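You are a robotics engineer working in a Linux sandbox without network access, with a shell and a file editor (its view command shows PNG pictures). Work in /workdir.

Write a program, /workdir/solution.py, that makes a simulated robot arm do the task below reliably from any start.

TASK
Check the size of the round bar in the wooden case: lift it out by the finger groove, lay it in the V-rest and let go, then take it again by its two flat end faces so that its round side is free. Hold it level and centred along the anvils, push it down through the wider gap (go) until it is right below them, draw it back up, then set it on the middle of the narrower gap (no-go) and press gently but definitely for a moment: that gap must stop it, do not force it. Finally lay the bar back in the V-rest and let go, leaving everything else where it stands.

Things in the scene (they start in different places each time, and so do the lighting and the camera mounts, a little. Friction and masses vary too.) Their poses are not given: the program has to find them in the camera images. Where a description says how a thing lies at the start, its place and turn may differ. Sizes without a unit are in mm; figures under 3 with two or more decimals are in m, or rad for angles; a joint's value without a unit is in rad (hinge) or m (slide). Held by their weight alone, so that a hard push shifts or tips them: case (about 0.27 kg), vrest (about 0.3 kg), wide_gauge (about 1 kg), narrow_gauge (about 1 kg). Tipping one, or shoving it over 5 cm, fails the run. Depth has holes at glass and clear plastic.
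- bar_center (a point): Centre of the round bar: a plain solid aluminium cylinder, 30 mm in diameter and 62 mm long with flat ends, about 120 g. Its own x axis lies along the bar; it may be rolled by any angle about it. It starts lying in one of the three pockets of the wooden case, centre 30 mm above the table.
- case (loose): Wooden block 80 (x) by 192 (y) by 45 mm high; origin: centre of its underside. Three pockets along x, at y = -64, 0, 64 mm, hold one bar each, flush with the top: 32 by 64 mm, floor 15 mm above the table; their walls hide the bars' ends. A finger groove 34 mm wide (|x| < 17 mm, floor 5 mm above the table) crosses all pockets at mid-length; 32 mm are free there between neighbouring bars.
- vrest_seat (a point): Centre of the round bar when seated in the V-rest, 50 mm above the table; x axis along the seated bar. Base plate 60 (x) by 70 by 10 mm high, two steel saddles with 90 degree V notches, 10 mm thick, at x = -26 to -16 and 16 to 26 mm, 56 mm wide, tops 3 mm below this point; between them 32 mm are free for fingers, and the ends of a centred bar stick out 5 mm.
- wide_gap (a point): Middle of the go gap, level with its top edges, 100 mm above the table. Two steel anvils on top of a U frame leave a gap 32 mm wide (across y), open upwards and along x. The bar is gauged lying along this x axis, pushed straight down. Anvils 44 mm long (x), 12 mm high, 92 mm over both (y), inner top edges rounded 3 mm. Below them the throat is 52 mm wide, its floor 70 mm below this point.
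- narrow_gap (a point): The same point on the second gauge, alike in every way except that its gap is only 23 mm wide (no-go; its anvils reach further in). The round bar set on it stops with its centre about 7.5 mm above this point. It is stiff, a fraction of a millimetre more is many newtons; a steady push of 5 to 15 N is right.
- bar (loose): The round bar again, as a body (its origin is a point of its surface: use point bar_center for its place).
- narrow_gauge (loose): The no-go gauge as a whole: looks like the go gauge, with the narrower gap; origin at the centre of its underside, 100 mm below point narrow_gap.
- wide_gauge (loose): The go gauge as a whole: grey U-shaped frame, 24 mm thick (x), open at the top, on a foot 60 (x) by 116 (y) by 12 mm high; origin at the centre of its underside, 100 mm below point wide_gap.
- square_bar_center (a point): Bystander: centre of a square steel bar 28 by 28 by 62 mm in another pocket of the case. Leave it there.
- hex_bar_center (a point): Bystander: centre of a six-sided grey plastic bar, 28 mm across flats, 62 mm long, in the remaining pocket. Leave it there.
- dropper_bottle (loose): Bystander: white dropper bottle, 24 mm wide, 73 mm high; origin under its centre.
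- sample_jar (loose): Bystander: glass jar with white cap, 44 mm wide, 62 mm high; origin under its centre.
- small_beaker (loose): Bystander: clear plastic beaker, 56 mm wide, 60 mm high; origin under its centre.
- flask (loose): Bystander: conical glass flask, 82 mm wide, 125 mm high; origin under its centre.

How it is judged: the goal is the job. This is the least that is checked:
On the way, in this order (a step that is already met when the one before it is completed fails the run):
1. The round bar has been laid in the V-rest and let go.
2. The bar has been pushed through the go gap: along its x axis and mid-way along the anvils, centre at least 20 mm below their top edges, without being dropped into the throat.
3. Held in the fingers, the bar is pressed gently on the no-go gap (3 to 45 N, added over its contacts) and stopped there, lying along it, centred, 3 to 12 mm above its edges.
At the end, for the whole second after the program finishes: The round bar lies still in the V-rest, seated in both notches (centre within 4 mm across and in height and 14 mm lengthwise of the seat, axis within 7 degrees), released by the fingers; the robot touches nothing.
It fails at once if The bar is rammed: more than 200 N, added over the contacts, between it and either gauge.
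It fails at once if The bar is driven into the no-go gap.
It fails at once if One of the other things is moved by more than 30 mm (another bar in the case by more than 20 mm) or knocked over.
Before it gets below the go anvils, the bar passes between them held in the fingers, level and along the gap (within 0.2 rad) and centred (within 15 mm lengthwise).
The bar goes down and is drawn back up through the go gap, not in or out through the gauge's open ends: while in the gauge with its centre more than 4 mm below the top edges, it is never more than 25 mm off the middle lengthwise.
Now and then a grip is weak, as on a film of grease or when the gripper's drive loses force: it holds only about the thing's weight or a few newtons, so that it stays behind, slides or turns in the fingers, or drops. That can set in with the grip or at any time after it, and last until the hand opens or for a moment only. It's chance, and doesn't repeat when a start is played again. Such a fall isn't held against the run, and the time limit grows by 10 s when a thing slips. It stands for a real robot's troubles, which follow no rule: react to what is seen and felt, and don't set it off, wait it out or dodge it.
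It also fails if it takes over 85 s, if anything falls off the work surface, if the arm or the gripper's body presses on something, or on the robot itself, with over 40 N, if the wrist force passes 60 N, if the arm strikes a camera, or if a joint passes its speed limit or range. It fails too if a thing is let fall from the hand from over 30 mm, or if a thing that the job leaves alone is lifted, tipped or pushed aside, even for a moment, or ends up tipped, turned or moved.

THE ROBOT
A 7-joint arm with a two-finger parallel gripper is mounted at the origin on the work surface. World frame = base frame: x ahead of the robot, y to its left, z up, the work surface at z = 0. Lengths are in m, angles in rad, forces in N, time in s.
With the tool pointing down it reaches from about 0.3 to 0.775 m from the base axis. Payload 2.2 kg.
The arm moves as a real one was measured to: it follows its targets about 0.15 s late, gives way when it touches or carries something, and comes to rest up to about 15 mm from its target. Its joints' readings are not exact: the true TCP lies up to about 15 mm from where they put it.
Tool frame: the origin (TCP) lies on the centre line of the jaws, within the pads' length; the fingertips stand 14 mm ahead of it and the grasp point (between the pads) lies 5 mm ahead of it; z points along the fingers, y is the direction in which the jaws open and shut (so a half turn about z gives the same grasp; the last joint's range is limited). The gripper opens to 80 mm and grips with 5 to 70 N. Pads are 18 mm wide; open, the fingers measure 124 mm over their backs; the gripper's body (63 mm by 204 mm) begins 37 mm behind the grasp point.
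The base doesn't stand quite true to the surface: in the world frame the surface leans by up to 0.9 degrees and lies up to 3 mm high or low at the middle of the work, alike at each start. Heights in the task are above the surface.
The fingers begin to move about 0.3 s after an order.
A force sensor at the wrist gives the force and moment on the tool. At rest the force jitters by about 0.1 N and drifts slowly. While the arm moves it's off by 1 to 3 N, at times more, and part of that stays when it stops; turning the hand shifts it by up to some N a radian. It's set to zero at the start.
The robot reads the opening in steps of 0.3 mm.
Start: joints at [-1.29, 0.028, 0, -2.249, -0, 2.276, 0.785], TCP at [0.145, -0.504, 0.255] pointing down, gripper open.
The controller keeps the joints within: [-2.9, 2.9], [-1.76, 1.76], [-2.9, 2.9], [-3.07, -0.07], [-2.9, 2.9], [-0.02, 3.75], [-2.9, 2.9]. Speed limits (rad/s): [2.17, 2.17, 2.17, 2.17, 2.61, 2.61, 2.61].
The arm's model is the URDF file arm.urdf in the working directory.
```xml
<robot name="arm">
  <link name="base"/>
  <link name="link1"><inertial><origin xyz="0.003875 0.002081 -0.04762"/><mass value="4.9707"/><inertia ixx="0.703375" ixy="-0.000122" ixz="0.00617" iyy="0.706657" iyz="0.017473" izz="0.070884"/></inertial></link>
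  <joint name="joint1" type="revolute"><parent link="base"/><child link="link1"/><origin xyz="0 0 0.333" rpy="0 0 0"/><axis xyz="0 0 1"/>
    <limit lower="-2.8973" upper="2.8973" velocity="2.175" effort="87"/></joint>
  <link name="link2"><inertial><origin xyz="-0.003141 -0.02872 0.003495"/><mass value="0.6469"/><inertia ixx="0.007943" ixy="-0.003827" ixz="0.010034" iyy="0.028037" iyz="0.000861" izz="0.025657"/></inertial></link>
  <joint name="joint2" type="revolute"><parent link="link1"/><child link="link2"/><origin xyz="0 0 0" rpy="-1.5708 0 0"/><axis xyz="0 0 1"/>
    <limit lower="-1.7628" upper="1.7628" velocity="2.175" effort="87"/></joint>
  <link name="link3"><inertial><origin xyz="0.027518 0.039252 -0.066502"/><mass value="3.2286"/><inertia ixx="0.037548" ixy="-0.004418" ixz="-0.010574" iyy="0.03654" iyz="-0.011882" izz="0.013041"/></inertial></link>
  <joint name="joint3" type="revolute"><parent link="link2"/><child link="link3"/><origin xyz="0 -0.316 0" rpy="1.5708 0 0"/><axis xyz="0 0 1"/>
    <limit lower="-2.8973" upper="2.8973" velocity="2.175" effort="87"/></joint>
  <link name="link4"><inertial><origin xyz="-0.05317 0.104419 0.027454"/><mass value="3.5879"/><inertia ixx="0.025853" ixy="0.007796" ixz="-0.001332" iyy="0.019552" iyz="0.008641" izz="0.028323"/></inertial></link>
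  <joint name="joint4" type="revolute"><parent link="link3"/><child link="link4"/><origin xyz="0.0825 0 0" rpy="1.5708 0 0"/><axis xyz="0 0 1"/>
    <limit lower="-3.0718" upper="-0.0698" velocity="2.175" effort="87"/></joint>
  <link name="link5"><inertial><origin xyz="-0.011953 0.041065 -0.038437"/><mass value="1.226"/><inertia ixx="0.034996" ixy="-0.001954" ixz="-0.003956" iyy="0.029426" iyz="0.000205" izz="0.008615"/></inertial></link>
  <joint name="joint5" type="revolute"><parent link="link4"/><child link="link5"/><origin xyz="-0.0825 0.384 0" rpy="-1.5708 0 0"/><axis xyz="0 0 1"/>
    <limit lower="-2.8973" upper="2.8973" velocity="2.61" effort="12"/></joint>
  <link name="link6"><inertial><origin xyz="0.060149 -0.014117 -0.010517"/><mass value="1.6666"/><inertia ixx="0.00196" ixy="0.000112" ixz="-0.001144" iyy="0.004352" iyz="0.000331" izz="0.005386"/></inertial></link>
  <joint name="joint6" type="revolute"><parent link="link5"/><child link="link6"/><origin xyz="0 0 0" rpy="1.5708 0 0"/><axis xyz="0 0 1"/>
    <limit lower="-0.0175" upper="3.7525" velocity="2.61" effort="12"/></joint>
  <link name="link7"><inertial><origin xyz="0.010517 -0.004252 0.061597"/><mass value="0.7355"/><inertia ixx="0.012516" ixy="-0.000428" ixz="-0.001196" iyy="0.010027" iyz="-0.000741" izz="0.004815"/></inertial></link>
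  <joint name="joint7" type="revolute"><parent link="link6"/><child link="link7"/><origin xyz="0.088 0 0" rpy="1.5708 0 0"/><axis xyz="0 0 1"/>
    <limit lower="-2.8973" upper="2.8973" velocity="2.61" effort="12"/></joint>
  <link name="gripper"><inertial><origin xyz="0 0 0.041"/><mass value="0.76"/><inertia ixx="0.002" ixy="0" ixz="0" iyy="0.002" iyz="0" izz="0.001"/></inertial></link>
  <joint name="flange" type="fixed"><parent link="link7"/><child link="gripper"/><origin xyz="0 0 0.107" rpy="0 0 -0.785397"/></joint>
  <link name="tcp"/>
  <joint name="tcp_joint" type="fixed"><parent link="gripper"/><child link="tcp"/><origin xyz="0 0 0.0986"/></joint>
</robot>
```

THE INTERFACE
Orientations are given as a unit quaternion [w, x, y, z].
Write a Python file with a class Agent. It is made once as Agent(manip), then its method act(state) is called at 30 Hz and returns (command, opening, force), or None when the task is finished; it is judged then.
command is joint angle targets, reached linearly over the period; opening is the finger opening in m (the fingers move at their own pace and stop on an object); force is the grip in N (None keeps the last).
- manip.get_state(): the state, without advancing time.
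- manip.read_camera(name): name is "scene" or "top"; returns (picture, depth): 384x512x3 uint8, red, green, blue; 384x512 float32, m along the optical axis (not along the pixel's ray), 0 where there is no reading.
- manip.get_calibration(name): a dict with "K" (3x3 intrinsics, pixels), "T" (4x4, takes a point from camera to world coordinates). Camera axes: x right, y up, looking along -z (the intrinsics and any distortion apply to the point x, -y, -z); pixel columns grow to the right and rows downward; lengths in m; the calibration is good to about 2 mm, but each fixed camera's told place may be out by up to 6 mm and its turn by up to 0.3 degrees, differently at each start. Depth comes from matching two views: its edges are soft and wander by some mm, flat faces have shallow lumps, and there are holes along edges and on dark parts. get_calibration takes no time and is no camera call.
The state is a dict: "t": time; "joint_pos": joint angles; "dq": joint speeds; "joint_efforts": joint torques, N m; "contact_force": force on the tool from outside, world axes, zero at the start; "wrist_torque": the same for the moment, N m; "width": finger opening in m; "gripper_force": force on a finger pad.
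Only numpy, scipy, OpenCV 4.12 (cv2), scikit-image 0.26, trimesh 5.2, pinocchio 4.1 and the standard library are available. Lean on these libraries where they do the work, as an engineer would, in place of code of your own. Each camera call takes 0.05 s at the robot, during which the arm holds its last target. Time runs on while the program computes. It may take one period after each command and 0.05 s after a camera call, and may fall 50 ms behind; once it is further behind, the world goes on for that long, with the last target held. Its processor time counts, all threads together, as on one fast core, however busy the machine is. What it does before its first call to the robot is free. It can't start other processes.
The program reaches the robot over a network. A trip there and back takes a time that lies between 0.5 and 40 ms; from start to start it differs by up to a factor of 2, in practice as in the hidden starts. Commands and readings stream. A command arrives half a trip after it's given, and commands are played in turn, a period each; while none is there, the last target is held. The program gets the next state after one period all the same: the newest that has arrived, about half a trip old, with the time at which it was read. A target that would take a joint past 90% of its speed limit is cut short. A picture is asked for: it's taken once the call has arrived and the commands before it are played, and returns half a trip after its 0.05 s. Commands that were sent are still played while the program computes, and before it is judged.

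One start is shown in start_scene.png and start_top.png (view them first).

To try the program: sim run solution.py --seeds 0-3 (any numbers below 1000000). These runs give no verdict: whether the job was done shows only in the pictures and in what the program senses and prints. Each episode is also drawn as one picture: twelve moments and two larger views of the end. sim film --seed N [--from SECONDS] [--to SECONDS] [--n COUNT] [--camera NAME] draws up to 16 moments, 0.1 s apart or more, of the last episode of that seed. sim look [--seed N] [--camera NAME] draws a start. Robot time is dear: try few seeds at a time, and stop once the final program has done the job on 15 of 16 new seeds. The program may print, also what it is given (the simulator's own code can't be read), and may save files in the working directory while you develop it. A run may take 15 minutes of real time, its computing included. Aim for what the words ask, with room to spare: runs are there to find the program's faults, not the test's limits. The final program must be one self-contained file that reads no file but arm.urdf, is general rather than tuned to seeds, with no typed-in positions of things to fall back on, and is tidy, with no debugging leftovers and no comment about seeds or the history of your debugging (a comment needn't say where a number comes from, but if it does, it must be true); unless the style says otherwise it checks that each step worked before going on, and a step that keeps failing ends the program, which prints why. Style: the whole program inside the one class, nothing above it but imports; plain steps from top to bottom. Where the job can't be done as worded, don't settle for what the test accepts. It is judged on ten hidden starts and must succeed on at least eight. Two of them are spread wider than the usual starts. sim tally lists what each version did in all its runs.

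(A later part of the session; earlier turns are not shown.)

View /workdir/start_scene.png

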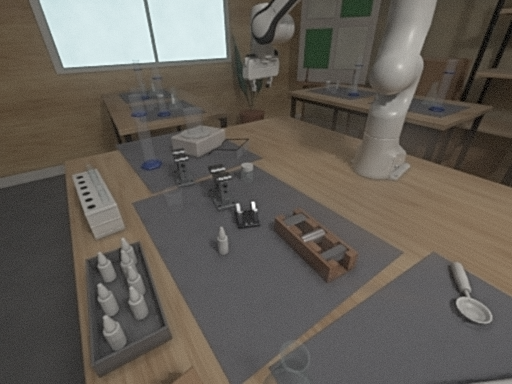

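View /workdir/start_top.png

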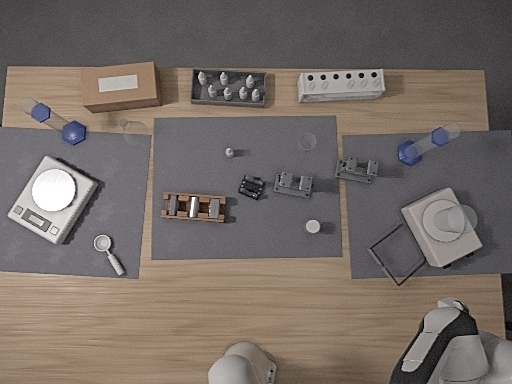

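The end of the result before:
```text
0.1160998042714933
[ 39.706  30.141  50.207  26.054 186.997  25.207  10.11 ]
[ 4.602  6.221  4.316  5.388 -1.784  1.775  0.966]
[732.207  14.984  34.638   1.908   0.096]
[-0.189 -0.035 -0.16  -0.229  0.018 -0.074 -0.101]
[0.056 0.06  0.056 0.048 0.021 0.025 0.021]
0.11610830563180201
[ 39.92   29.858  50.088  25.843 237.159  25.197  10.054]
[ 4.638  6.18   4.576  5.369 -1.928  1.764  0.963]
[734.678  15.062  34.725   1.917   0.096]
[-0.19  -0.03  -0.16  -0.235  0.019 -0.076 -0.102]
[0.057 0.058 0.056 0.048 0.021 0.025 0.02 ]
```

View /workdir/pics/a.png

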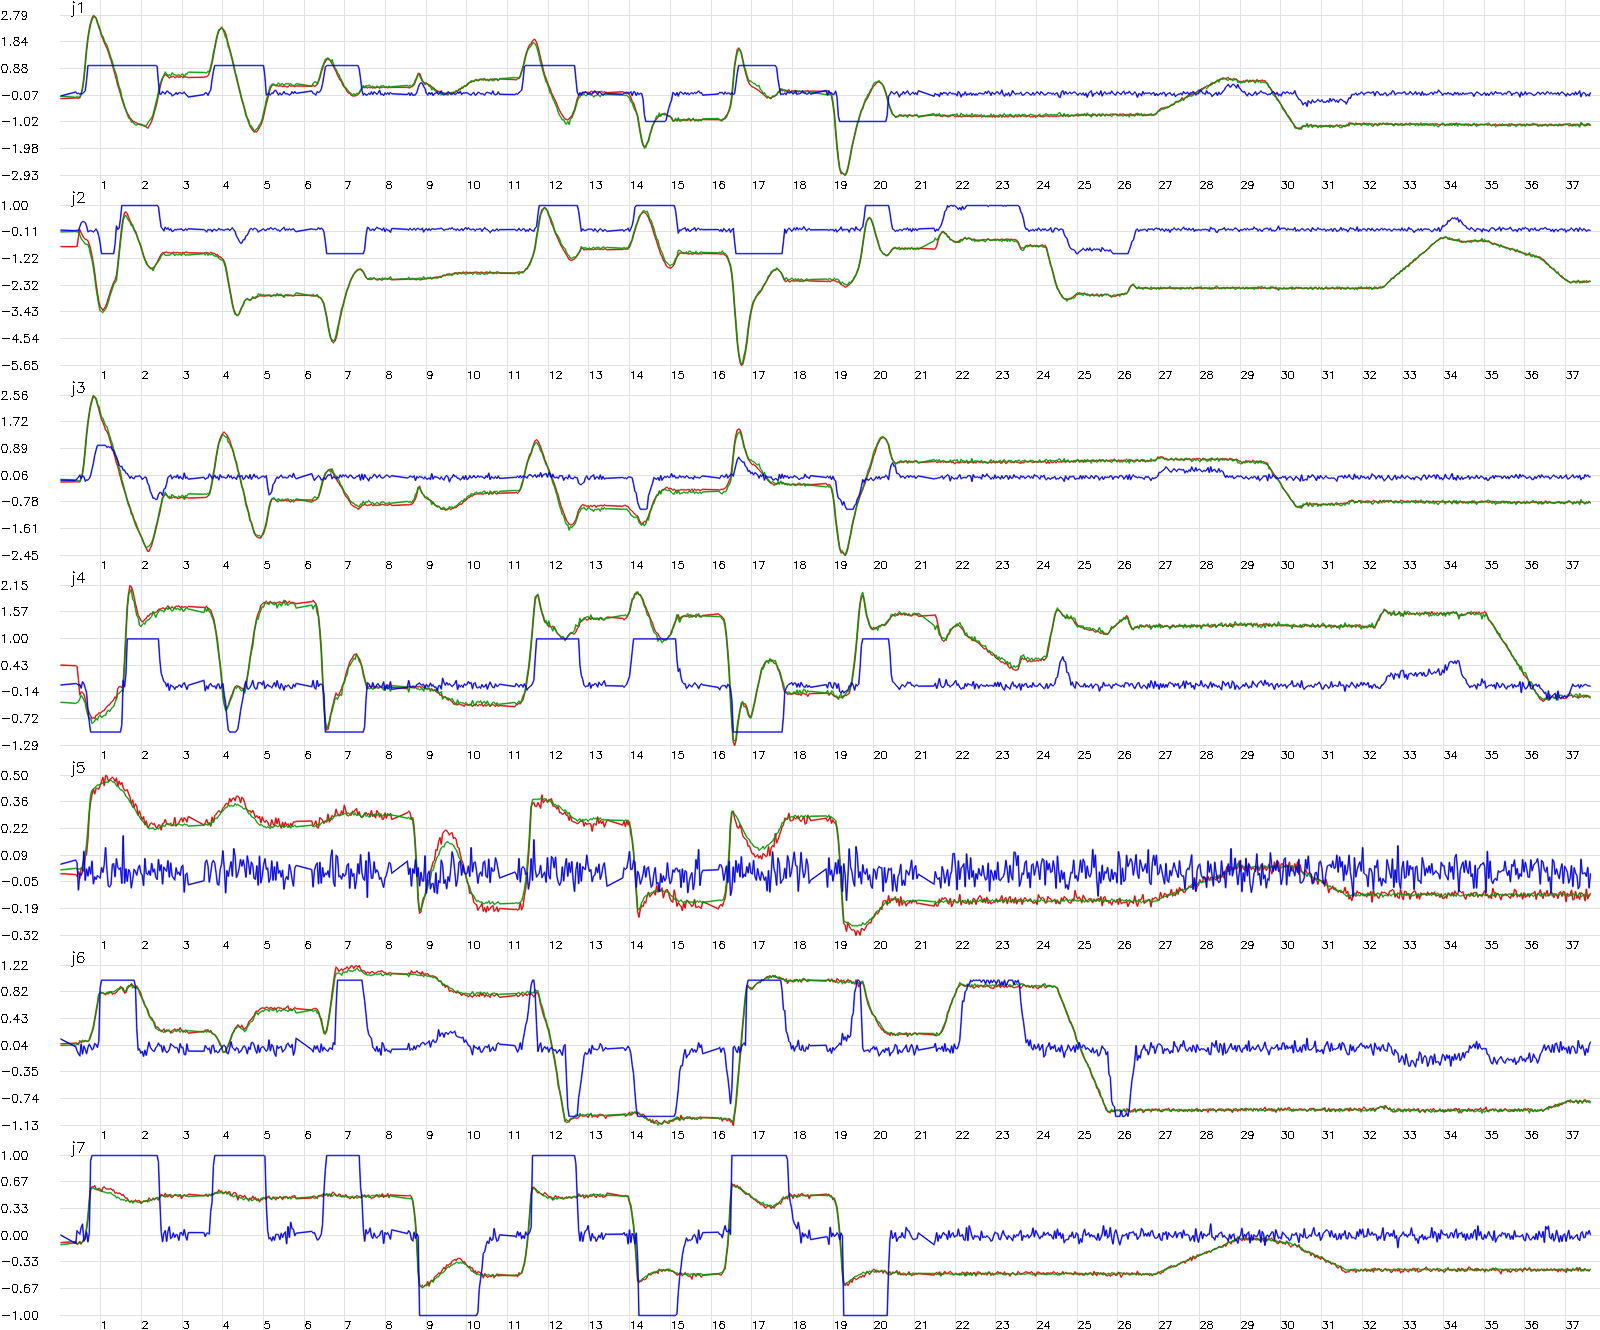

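```bash
cd /workdir; cat > dev/lib.py <<'E'
import numpy as np, cv2, pinocchio as pin, warnings
warnings.filterwarnings('ignore')
np.set_printoptions(precision=3,suppress=True,linewidth=170)
m=pin.buildModelFromUrdf('arm.urdf');D=m.createData();f=m.getFrameId('tcp')
def fk(q):
    pin.framesForwardKinematics(m,D,q); return D.oMf[f].homogeneous.copy()
def cloud(dep,cal):
    K,T=cal['K'],cal['T']; v,u=np.mgrid[:384,:512]
    p=np.stack([(u-K[0,2])/K[0,0]*dep,-(v-K[1,2])/K[1,1]*dep,-dep],-1)
    return p@T[:3,:3].T+T[:3,3]
def avg(fr):
    im=np.mean([x[0] for x in fr],0).astype(np.float32)
    D=np.array([x[1] for x in fr]); D[D==0]=np.nan
    return im,np.nanmean(D,0)
def proj(P,cal):
    K,T=cal['K'],cal['T']; p=(P-T[:3,3])@T[:3,:3]
    return np.stack([K[0,2]+K[0,0]*p[...,0]/-p[...,2],K[1,2]+K[1,1]*p[...,1]/p[...,2]],-1)
E
cat > dev/v3.py <<'E'
import pickle,glob
from lib import *
d=pickle.load(open(sorted(glob.glob('data/rec*'))[0],'rb'))
rows=[];rows2=[]
for s in d['shots'][1:]:
    if 'scene' not in s or len(s['scene'])<3 or len(s['scene'][2])<2: continue
    M=fk(s['st']['joint_pos']); row=[]; row2=[]
    views=[np.full((260,440,3),255,np.uint8),np.full((260,240,3),255,np.uint8),np.full((260,440,3),255,np.uint8)]
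    for n,c in (('scene',(0,0,200)),('top',(200,0,0))):
        im,dep=avg(s[n]); cal=d['cal'][n]; uv=proj(M[:3,3]+[0,0,.05],cal)
        row.append(cv2.resize(cv2.getRectSubPix(im[...,::-1].astype(np.uint8),(130,130),tuple(np.round(uv)+.5)),None,fx=3,fy=3,interpolation=cv2.INTER_CUBIC))
        P=(cloud(dep,cal).reshape(-1,3)-M[:3,3])@M[:3,:3]; P=P[(abs(P[:,0])<.06)&(abs(P[:,1])<.12)&(P[:,2]<.03)&(P[:,2]>-.11)]*2000
        for p in P:
            cv2.circle(views[0],(int(220+p[1]),int(220+p[2])),1,c,-1);cv2.circle(views[1],(int(120+p[0]),int(220+p[2])),1,c,-1)
            if p[2]>-190:cv2.circle(views[2],(int(220+p[1]),int(130+p[0])),1,c,-1)
    cv2.rectangle(views[0],(220-204,220-64),(220+204,0),(0,150,0));cv2.rectangle(views[1],(120-63,220-64),(120+63,0),(0,150,0));cv2.rectangle(views[2],(220-204,130-63),(220+204,130+63),(0,150,0))
    rows.append(np.vstack(row));rows2.append(np.hstack(views))
cv2.imwrite('pics/a.png',np.hstack(rows[:2]+rows[3:6]));cv2.imwrite('pics/b.png',np.vstack(rows2))
E
python dev/v3.py
```

View /workdir/pics/a.png

View /workdir/pics/b.png

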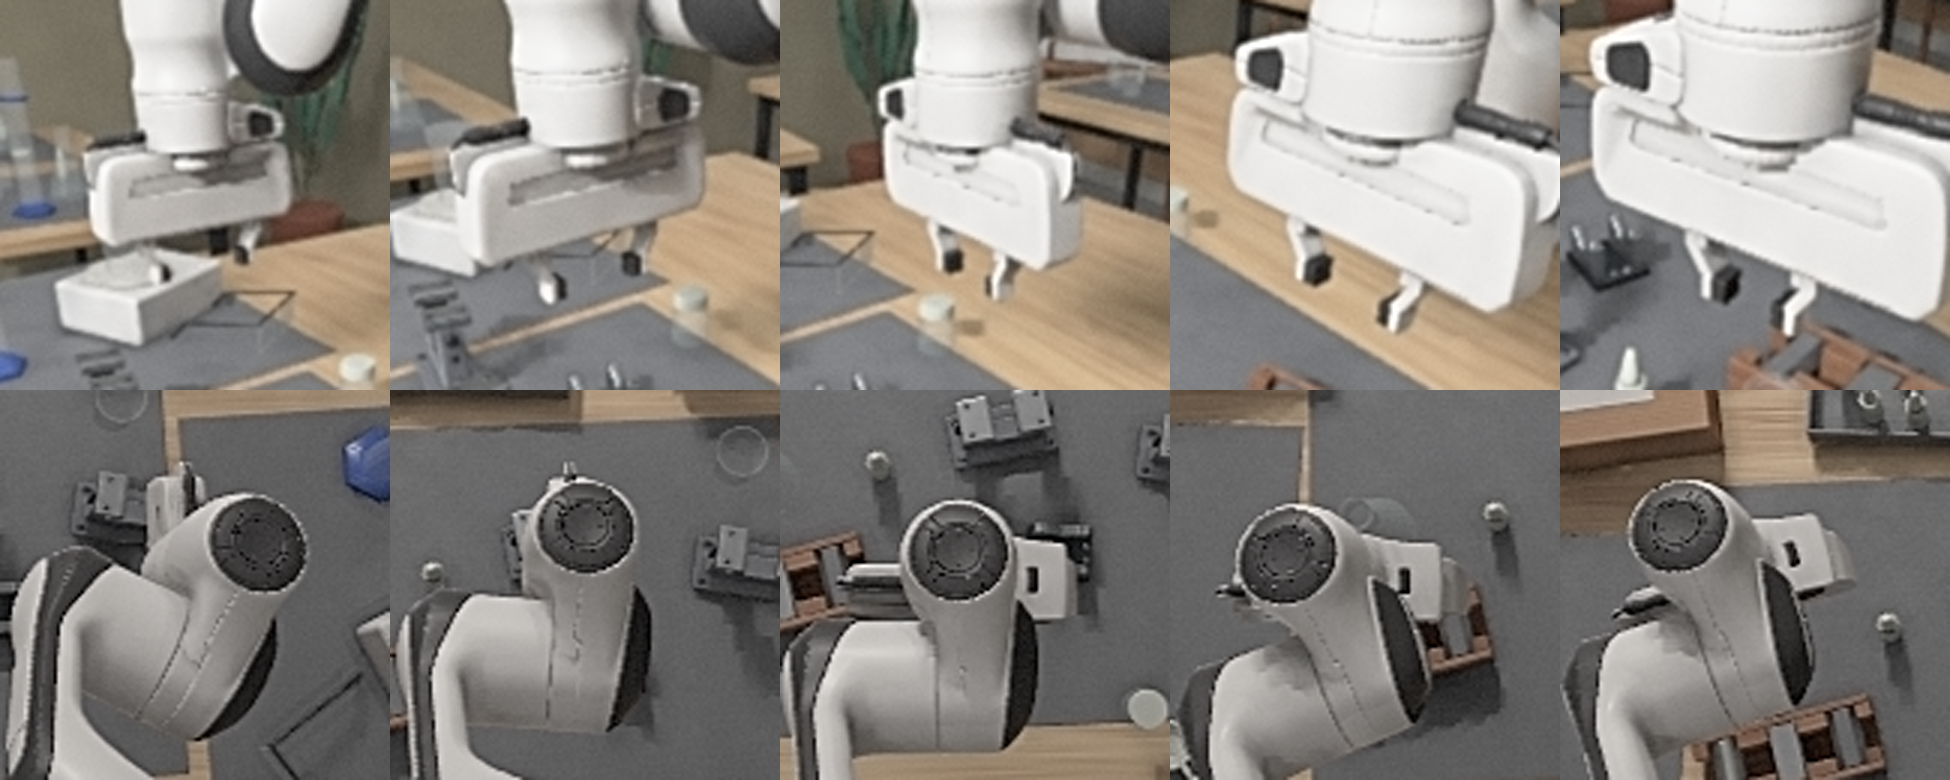

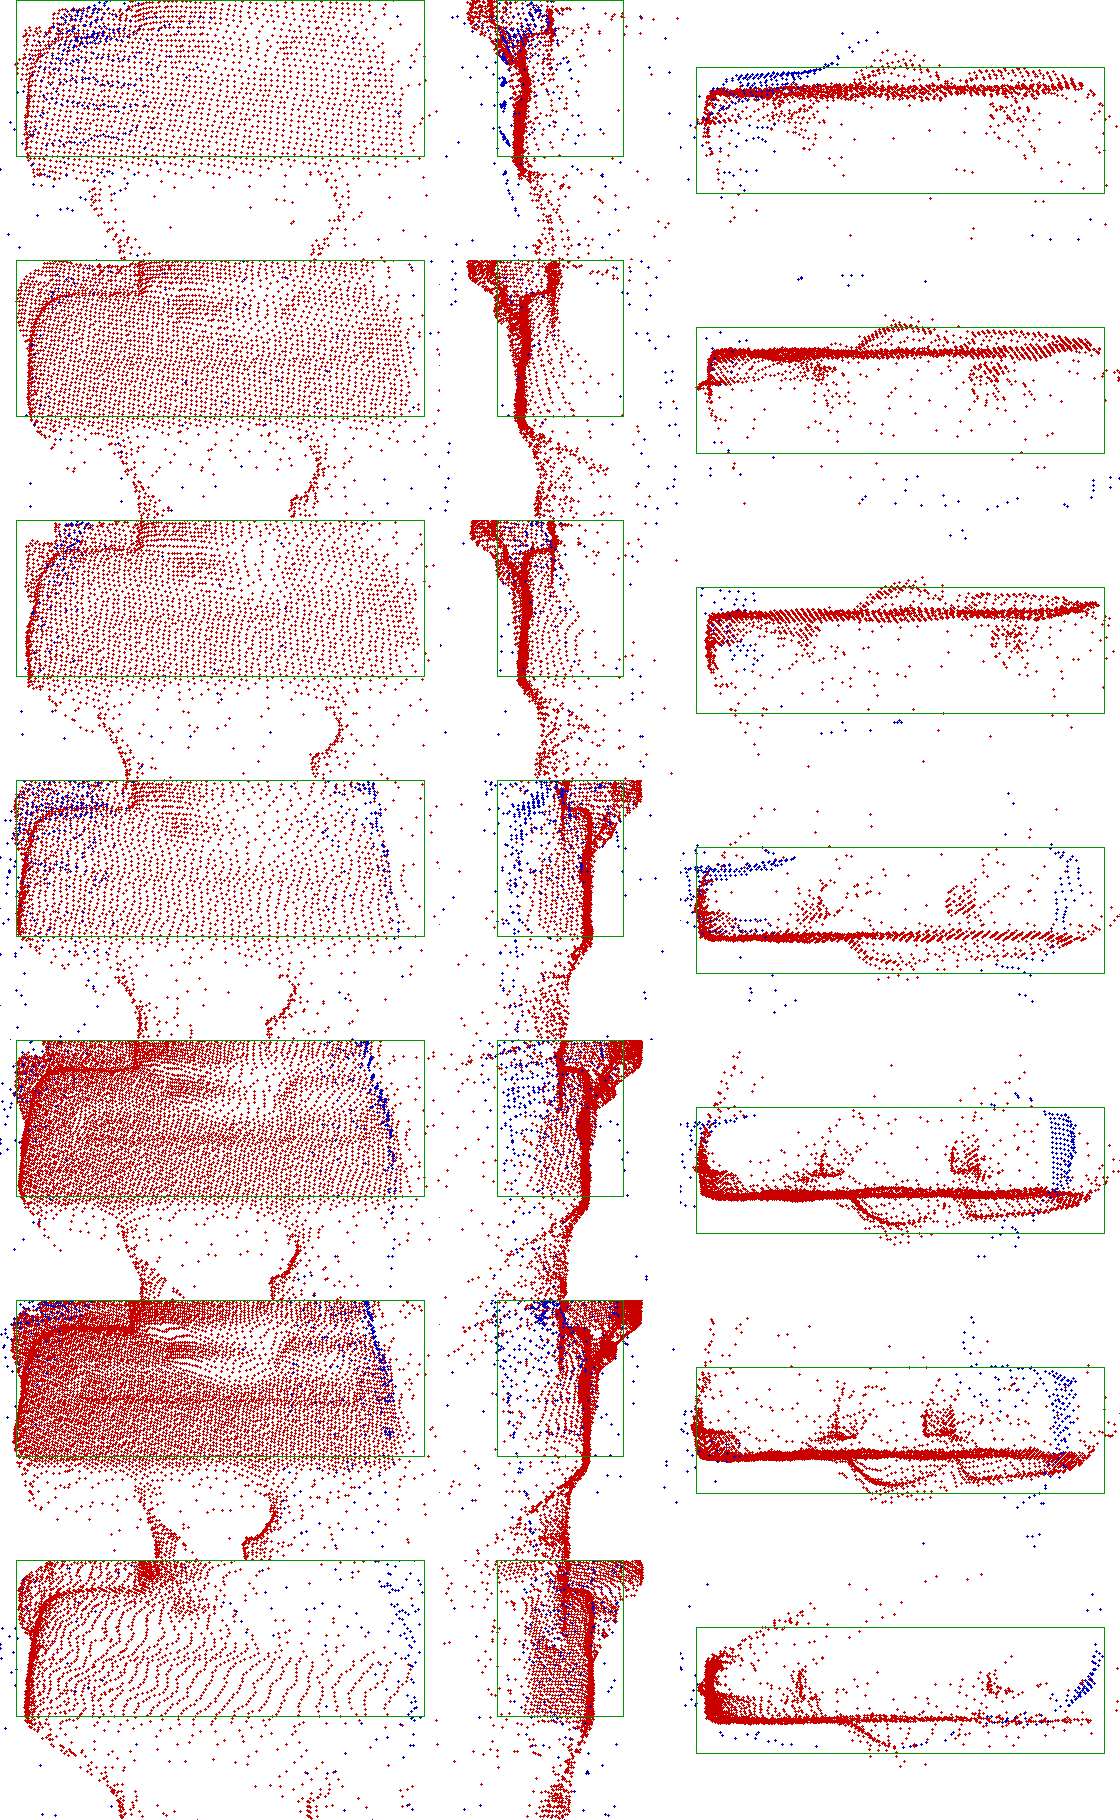

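```bash
cd /workdir; cat > dev/p1.py <<'E'
import pickle,glob,time
from lib import *
from scipy.optimize import least_squares
from scipy.spatial.transform import Rotation as Rot
from scipy.special import expit
def level(P):
    Q=P[::3,::3].reshape(-1,3); Q=Q[(Q[:,0]>.25)&(Q[:,0]<.75)&(abs(Q[:,1])<.4)&(abs(Q[:,2])<.03)]
    A=np.c_[Q[:,0]-.5,Q[:,1],np.ones(len(Q))]; k=np.ones(len(Q),bool)
    for tol in (.01,.005,.003,.003,.003):
        c=np.linalg.lstsq(A[k],Q[k,2],rcond=None)[0]; k=abs(A@c-Q[:,2])<tol
    L=np.eye(4); L[:3,:3]=Rot.from_rotvec([c[1],-c[0],0]).as_matrix(); L[:3,3]=[.5,0,c[2]]-L[:3,:3]@[.5,0,0]
    return L,c
def sym(bs):
    out=set()
    for x0,x1,y0,y1,z0,z1 in bs:
        for a in {(x0,x1),(-x1,-x0)}:
            for b in {(y0,y1),(-y1,-y0)}: out.add((*a,*b,z0,z1))
    return np.array(sorted(out)).reshape(-1,3,2)/1000
def gauge(g): return sym([(-30,30,-58,58,0,12),(-12,12,-26,26,12,30),(-12,12,26,46,12,88),(-22,22,g/2,46,88,100)])
MOD=dict(case=sym([(17,40,-96,96,0,45),(-17,17,-96,96,0,5),(-17,17,-14,14,15,44),(-17,17,50,78,15,44)]),
 vrest=sym([(-30,30,-35,35,0,10),(16,26,-28,28,10,31),(16,26,6,28,31,39),(16,26,14,28,39,47)]),wide=gauge(32),narrow=gauge(23),gauge=gauge(27.5))
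def local(P,pose):
    c,s=np.cos(pose[2]),np.sin(pose[2]); d=P[...,:2]-pose[:2]
    return np.concatenate([d@np.array([[c,-s],[s,c]]),P[...,2:]],-1)
def world(P,pose):
    c,s=np.cos(pose[2]),np.sin(pose[2])
    return np.concatenate([P[...,:2]@np.array([[c,s],[-s,c]])+pose[:2],P[...,2:]],-1)
def relief(B,xy,soft=.002):
    h=0
    for b in B[np.argsort(B[:,2,1])]:
        w=np.prod(expit((xy-b[:2,0])/soft)-expit((xy-b[:2,1])/soft),-1); h=h+(b[2,1]-h)*w
    return h
def sdf(B,P):
    d=abs(P[:,None]-B.mean(2))-(B[...,1]-B[...,0])/2
    return (np.linalg.norm(np.maximum(d,0),axis=-1)+np.minimum(d.max(-1),0)).min(1)
def find(P):
    Q=P.reshape(-1,3); g=.004; o=np.array([.2,-.6]); Q=Q[np.isfinite(Q[:,2])]
    ij=np.round((Q[:,:2]-o)/g).astype(int); k=(ij>=0).all(1)&(ij<[160,300]).all(1); H=np.zeros((160,300),np.float32); np.maximum.at(H,tuple(ij[k].T),Q[k,2])
    res={}
    for name,n in (('case',1),('gauge',2),('vrest',1)):
        B=MOD[name]; half=B[:,:2,1].max(0)+.012; r=int(np.hypot(*half)/g)+1; xy=np.moveaxis(np.mgrid[-r:r+1,-r:r+1],0,-1)*g
        S=[];yaws=np.radians(np.arange(-90,90,6))
        for a in yaws:
            l=local(xy,np.array([0,0,a])); T=relief(B,l).astype(np.float32); M=(abs(l)<half).all(-1).astype(np.float32)
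            S.append(cv2.matchTemplate(H,T,cv2.TM_SQDIFF,mask=M)/(T*T).sum())
        S=np.array(S)
        for i in range(n):
            a,u,v=np.unravel_index(S.argmin(),S.shape); res[name+str(i)]=(np.r_[o+(np.array([u,v])+r)*g,yaws[a]],S.min())
            S[:,max(u-15,0):u+15,max(v-15,0):v+15]=9
        print(name,[round(float(res[name+str(i)][1]),2) for i in range(n)],'next %.2f'%S.min(),end=' | ')
    print();return res
def refine(P,B,pose):
    Q=P.reshape(-1,3); Q=Q[(abs(local(Q,pose)[:,:2])<B[:,:2,1].max(0)+.012).all(1)]
    s=least_squares(lambda x:relief(B,local(Q,x)[:,:2])-Q[:,2],pose,loss='soft_l1',f_scale=.01,x_scale=[1,1,20],xtol=1e-4)
    return s.x,s.cost
def load(fn):
    d=pickle.load(open(fn,'rb')); C={}
    for n in ('top','scene'):
        if 'shots' in d: im,dep=avg(d['shots'][0][n]); cal=dict(d['cal'][n])
        else: im,dep=avg(d[n]['fr']); cal=dict(d[n]['cal'])
        L,c=level(cloud(dep,cal)); cal['T']=np.linalg.inv(L)@cal['T']; C[n]=dict(cal,im=im,P=cloud(dep,cal),L=L,c=c)
    return C
def poses(C):
    P=C['top']['P']; r=find(P); out={}
    for k in('case','vrest'): out[k]=refine(P,MOD[k],r[k+'0'][0])[0]
    f=[[refine(P,MOD[n],r[k][0]) for n in('wide','narrow')] for k in('gauge0','gauge1')]
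    print([round(a[0][1]/a[1][1],2) for a in f]); i=np.argmin([a[0][1]/a[1][1] for a in f]); out['wide']=f[i][0][0]; out['narrow']=f[1-i][1][0]
    return out
def ortho(c,pose,half,z,res=.0005):
    x,y=np.mgrid[half[0]:-half[0]:-res,half[1]:-half[1]:-res]; uv=proj(world(np.stack([x,y,0*x+z],-1),pose),c).astype(np.float32)
    return cv2.remap(c['im'],uv,None,cv2.INTER_CUBIC)[...,::-1].clip(0,255).astype(np.uint8)
if __name__=='__main__':
    rows=[];ALL=[]
    for fn in sorted(glob.glob('data/cap*')):
        C=load(fn); t=time.time(); O=poses(C); print(time.time()-t,C['top']['c']*1e3,C['scene']['c']*1e3); ALL.append((C,O))
        for k,p in O.items():
            Q=C['scene']['P'].reshape(-1,3); Q=Q[(Q[:,2]>.005)&(abs(Q[:,:2]-p[:2])<.15).all(1)]; Q=Q[sdf(MOD[k],local(Q,p))<.015]
            s=least_squares(lambda x:sdf(MOD[k],local(Q,x)),p,loss='cauchy',f_scale=.002,x_scale=[1,1,20])
            print('  ',k,p,(s.x-p)*[1e3,1e3,57.3],len(Q))
        rows.append(np.hstack([ortho(C['top'],O['case'],(.05,.11),.044),ortho(C['scene'],O['case'],(.05,.11),.044),ortho(C['top'],O['vrest'],(.05,.05),.01),ortho(C['top'],O['wide'],(.05,.07),.1),ortho(C['top'],O['narrow'],(.05,.07),.1)]))
    cv2.imwrite('pics/a.png',np.vstack(rows)); pickle.dump(ALL,open('data/all.pk','wb'))
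E
python dev/p1.py
```

View /workdir/pics/a.png

```text
case [0.09] next 0.38 | gauge [0.17, 0.22] next 0.42 | vrest [0.1] next 0.59 | 
[np.float64(1.24), np.float64(0.88)]
0.512993335723877 [ 3.359 12.12  -3.65 ] [ 5.391 10.123 -3.84 ]
   case [0.466 0.213 0.244] [  3.419 -12.974  -0.34 ] 3141
   vrest [ 0.504 -0.09  -0.081] [  2.708 -11.632   0.025] 420
   wide [ 0.61  -0.244 -0.176] [-2.559 -6.025  0.24 ] 536
   narrow [ 0.644 -0.03   0.142] [ -3.257 -11.975   2.081] 1385
case [0.08] next 0.37 | gauge [0.17, 0.18] next 0.43 | vrest [0.07] next 0.60 | 
[np.float64(1.05), np.float64(0.84)]
0.6259801387786865 [4.655 4.196 9.716] [6.595 5.583 2.495]
   case [ 0.442  0.25  -0.237] [0.561 2.596 1.189] 3549
   vrest [ 0.517 -0.106  0.211] [-0.207  4.568 -1.19 ] 442
   wide [ 0.439 -0.25  -0.172] [-0.814  8.356 -0.27 ] 597
   narrow [ 0.696 -0.125 -0.049] [-7.262  8.357  1.433] 1003
case [0.09] next 0.37 | gauge [0.19, 0.22] next 0.42 | vrest [0.08] next 0.60 | 
[np.float64(0.78), np.float64(1.09)]
0.4741218090057373 [7.184 8.547 2.016] [ 5.339 12.676 -4.91 ]
   case [ 0.604  0.287 -0.073] [-11.894  -2.01   -0.72 ] 4973
   vrest [0.451 0.009 0.108] [-11.554  -2.679   3.538] 468
   wide [ 0.637 -0.12   0.039] [-17.91    2.842  -1.958] 871
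   narrow [ 0.57  -0.383  0.324] [-10.025   1.75    2.852] 568
case [0.08] next 0.37 | gauge [0.12, 0.19] next 0.43 | vrest [0.1] next 0.62 | 
[np.float64(0.64), np.float64(1.07)]
0.4605131149291992 [3.937 8.616 2.706] [ 0.327 11.181  5.024]
   case [ 0.586  0.199 -0.122] [-9.728 -5.543 -1.059] 3407
   vrest [ 0.447  0.019 -0.118] [-1.565 -7.186 -2.112] 433
   wide [ 0.549 -0.106  0.176] [-13.262  -2.233  -4.154] 909
   narrow [ 0.594 -0.286  0.41 ] [-12.053  -3.18   -0.586] 706
case [0.09] next 0.44 | gauge [0.14, 0.2] next 0.42 | vrest [0.14] next 0.57 | 
[np.float64(1.35), np.float64(0.94)]
0.4735405445098877 [ 2.813  6.809 -6.089] [2.072 8.263 5.375]
   case [ 0.507  0.336 -0.515] [-1.5   -2.309  0.361] 4695
   vrest [ 0.553  0.058 -0.275] [-2.795 -2.299  1.597] 515
   wide [ 0.501 -0.362  0.089] [-0.026  4.265  1.803] 589
   narrow [ 0.594 -0.081  0.009] [-4.144  2.873 -0.355] 995
case [0.07] next 0.36 | gauge [0.11, 0.19] next 0.43 | vrest [0.07] next 0.52 | 
[np.float64(0.63), np.float64(1.02)]
0.49082303047180176 [4.772 7.97  6.005] [2.556 6.039 2.766]
   case [0.411 0.216 0.163] [ 1.02  -4.444  0.783] 3216
   vrest [ 0.441 -0.028  0.15 ] [ 2.028 -6.312  0.221] 434
   wide [ 0.544 -0.028  0.281] [-2.048 -1.849  0.767] 1199
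   narrow [ 0.511 -0.339 -0.22 ] [1.591 0.228 0.957] 501
```

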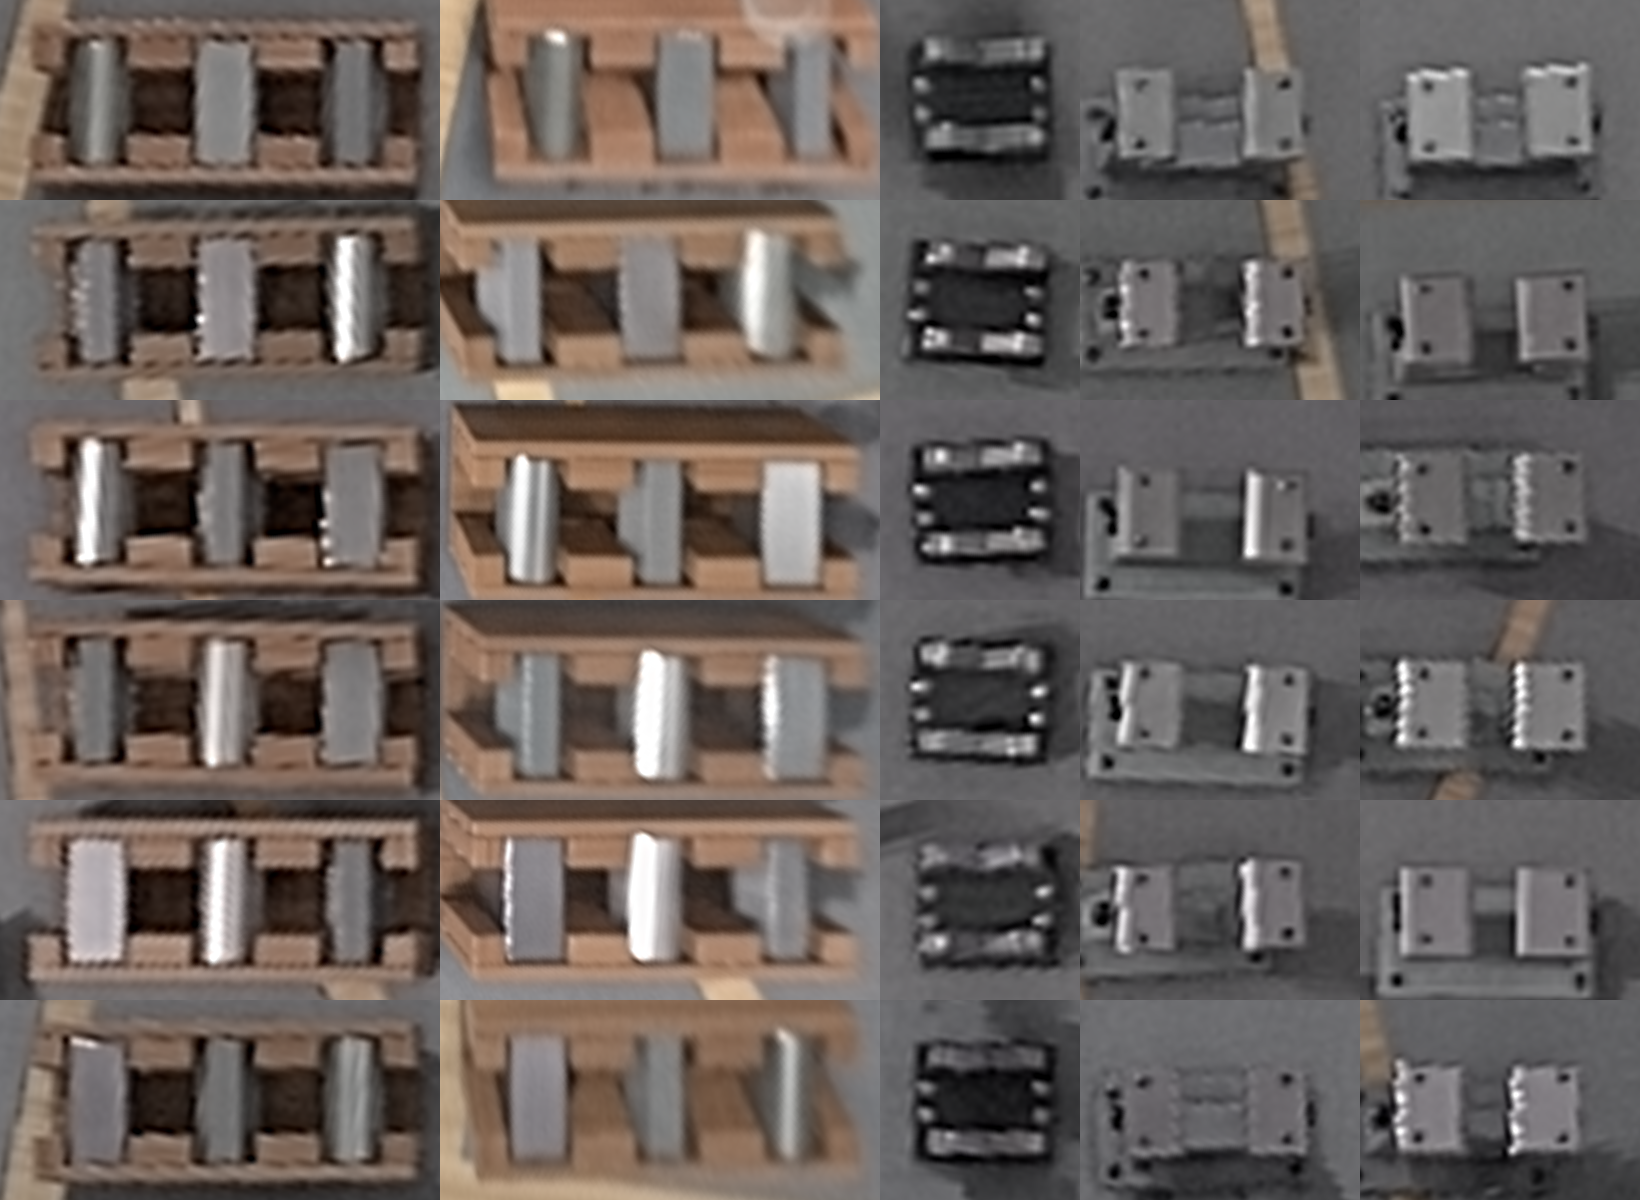

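```bash
cd /workdir; cat > dev/p2.py <<'E'
from p1 import *
import itertools
EDG=dict(MOD); EDG['case']=sym([(17,40,-96,96,0,45)]); EDG['vrest']=sym([(-30,30,-35,35,0,10),(16,26,-28,28,10,47)])
def edges(B,eye,n=6):
    A=[];Dn=[]
    for b in B:
        for ax in range(3):
            o=[i for i in range(3) if i!=ax]; 
            k=max(1,round((b[ax,1]-b[ax,0])/.03))
            for u,v in itertools.product(b[o[0]],b[o[1]]):
                p=np.zeros((k*n,3)); p[:,o]=u,v; p[:,ax]=np.linspace(b[ax,0]+.002,b[ax,1]-.002,k*n)
                A+=list(p.reshape(k,n,3)); Dn+=[np.eye(3)[ax]]*k
    A=np.array(A);Dn=np.array(Dn); r=eye-A; r/=np.linalg.norm(r,axis=-1,keepdims=True)
    t=(B[None,None]+[.0002,-.0002]-A[:,:,None,:,None])/r[:,:,None,:,None]
    hid=((t.min(-1).max(-1)<t.max(-1).min(-1))&(t.max(-1).min(-1)>0)).any(-1)
    return A,Dn,~hid
def snap(c,B,pose,dots=None,span=.006):
    eye=local(c['T'][:3,3],pose); A,Dn,vis=edges(B,eye)
    uv=proj(world(A,pose),c); tg=proj(world(A+Dn[:,None]*.001,pose),c)-uv; ln=np.linalg.norm(tg,axis=-1,keepdims=True); nr=tg[...,::-1]*[1,-1]/ln
    k=(vis.sum(1)>=4)&(np.linalg.norm(uv[:,0]-uv[:,-1],axis=-1)>3); A,vis,nr=A[k],vis[k],nr[k]
    im=c['im']; gx=cv2.Sobel(im,-1,1,0)/8; gy=cv2.Sobel(im,-1,0,1)/8
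    g=im.mean(2); blob=cv2.GaussianBlur(g,(0,0),1.6)-cv2.GaussianBlur(g,(0,0),.7)
    def score(X):
        W=np.array([proj(world(A,x),c) for x in X],np.float32).reshape(len(X),-1,2)
        G=cv2.remap(gx,W,None,cv2.INTER_CUBIC).reshape(len(X),*vis.shape,3)*nr[...,:1]+cv2.remap(gy,W,None,cv2.INTER_CUBIC).reshape(len(X),*vis.shape,3)*nr[...,1:]
        s=np.log1p(np.linalg.norm((G*vis[...,None]).mean(2),axis=-1)/8).sum(1)
        if dots is not None:
            W=np.array([proj(world(dots,x),c) for x in X],np.float32); s=s+3*np.log1p(np.maximum(cv2.remap(blob,W,None,cv2.INTER_CUBIC),0)/4).sum(1)
        return s
    for sp,n in((span,9),(span/4,5),(span/10,5)):
        X=pose+np.array(list(itertools.product(np.linspace(-1,1,n),repeat=3)))*[sp,sp,sp*12]; pose=X[score(X).argmax()]
    return pose
DOTS=np.array([(a*.013,b*.036,.1) for a in(1,-1) for b in (1,-1)])
if __name__=='__main__':
    ALL=pickle.load(open('data/all.pk','rb')); rows=[]; mean={k:[] for k in EDG}
    for C,O in ALL:
        N={};S={}
        for k,p in O.items():
            N[k]=snap(C['top'],EDG[k],p,DOTS if k in('wide','narrow') else None)
            Q=C['scene']['P'].reshape(-1,3); Q=Q[(Q[:,2]>.005)&(abs(Q[:,:2]-p[:2])<.15).all(1)]; Q=Q[sdf(MOD[k],local(Q,p))<.015]
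            s=least_squares(lambda x:sdf(MOD[k],local(Q,np.r_[x,N[k][2]])),p[:2],loss='cauchy',f_scale=.002).x
            S[k]=snap(C['scene'],EDG[k],np.r_[s,N[k][2]],DOTS if k in('wide','narrow') else None)
            u=[1e3,1e3,57.3];print(f'{k:7s}','topcol-topdep',(N[k]-p)*u,'scdep-topcol',(s-N[k][:2])*1e3,'sccol-topcol',(S[k]-N[k])*u)
            mean[k].append(ortho(C['top'],N[k],(.05,.11),dict(case=.045,vrest=.01).get(k,.1)))
        print()
        rows.append(np.hstack([ortho(C['top'],N['case'],(.05,.11),.044),ortho(C['top'],N['vrest'],(.05,.05),.01),ortho(C['top'],N['wide'],(.05,.06),.1),ortho(C['top'],N['narrow'],(.05,.06),.1),ortho(C['scene'],S['wide'],(.05,.06),.1),ortho(C['scene'],S['narrow'],(.05,.06),.1)]))
    rows.append(np.mean(rows,0).astype(np.uint8)); im=np.vstack(rows)
    for r in range(len(rows)):
        for cx,hx,hy in((220,192,80),(540,70,60),(760,92,44),(1000,92,44),(1240,92,44),(1480,92,44)):
            for a in(1,-1):
                for b in(1,-1): cv2.drawMarker(im,(cx+a*hx,r*200+100+b*hy),(0,255,0),0,9)
    cv2.imwrite('pics/a.png',im)
E
python dev/p2.py
```

View /workdir/pics/a.png

```text
case    topcol-topdep [ 0.3    0.    -0.309] scdep-topcol [  3.128 -12.966] sccol-topcol [  4.628 -11.766   0.206]
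vrest   topcol-topdep [ 0.     3.    -0.413] scdep-topcol [  2.667 -14.554] sccol-topcol [  3.417 -13.054  -5.57 ]
wide    topcol-topdep [-4.95   4.5    0.413] scdep-topcol [  2.365 -10.544] sccol-topcol [ 2.815 -6.044  2.888]
narrow  topcol-topdep [-5.7   -1.8    1.547] scdep-topcol [  2.388 -10.146] sccol-topcol [  1.188 -10.446  -0.206]

case    topcol-topdep [ 0.3   -0.45   0.722] scdep-topcol [0.041 3.083] sccol-topcol [1.091 4.133 0.309]
vrest   topcol-topdep [-1.5   -0.45  -3.404] scdep-topcol [1.175 5.211] sccol-topcol [-0.025  5.961 -1.547]
wide    topcol-topdep [-0.3    3.     0.413] scdep-topcol [-0.476  5.405] sccol-topcol [ 0.274  1.205 -0.722]
narrow  topcol-topdep [-7.2    2.7    0.825] scdep-topcol [-0.197  5.686] sccol-topcol [-2.897  6.436 -0.619]

case    topcol-topdep [-2.25  -2.55  -0.516] scdep-topcol [-9.578  0.523] sccol-topcol [-9.578  0.523 -0.206]
vrest   topcol-topdep [-1.5    0.    -0.103] scdep-topcol [-1.463 -1.996] sccol-topcol [-9.563 -2.296 -2.475]
wide    topcol-topdep [-6.45   3.    -2.372] scdep-topcol [-11.487  -0.137] sccol-topcol [-9.987 -1.337  0.516]
narrow  topcol-topdep [0.3   2.7   0.516] scdep-topcol [-10.441  -0.936] sccol-topcol [-8.191  3.264 -1.341]

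case    topcol-topdep [-1.5  -2.25  0.  ] scdep-topcol [-7.954 -3.446] sccol-topcol [-7.204 -1.196 -0.825]
vrest   topcol-topdep [-1.05   4.05  -2.785] scdep-topcol [ -0.473 -11.344] sccol-topcol [-5.423 -5.794  1.341]
wide    topcol-topdep [-3.     2.7   -2.785] scdep-topcol [-10.124  -4.963] sccol-topcol [-9.374 -5.713  0.722]
narrow  topcol-topdep [-3.     2.25  -1.031] scdep-topcol [-9.08  -5.418] sccol-topcol [-8.33  -0.918 -1.031]

case    topcol-topdep [-1.5   -1.5   -0.206] scdep-topcol [-0.188 -0.74 ] sccol-topcol [1.612 0.31  0.309]
vrest   topcol-topdep [-2.7    2.25   0.206] scdep-topcol [-0.347 -4.681] sccol-topcol [ 3.403 -3.181 -1.96 ]
wide    topcol-topdep [-2.55   3.75   1.547] scdep-topcol [2.46  0.529] sccol-topcol [6.21  3.379 1.341]
narrow  topcol-topdep [-4.8    2.55  -0.516] scdep-topcol [0.62  0.339] sccol-topcol [ 2.42  -0.711  0.   ]

case    topcol-topdep [ 0.75  -1.2   -0.206] scdep-topcol [ 0.084 -3.443] sccol-topcol [ 1.884 -0.743  1.753]
vrest   topcol-topdep [-0.75  -2.55  -1.238] scdep-topcol [ 2.711 -4.013] sccol-topcol [ 0.911 -4.763  1.238]
wide    topcol-topdep [-5.25   0.45   0.516] scdep-topcol [ 3.181 -2.301] sccol-topcol [ 4.381 -0.051  1.341]
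narrow  topcol-topdep [-2.55   5.25   0.516] scdep-topcol [ 4.235 -5.054] sccol-topcol [ 5.285 -4.304 -1.444]
```

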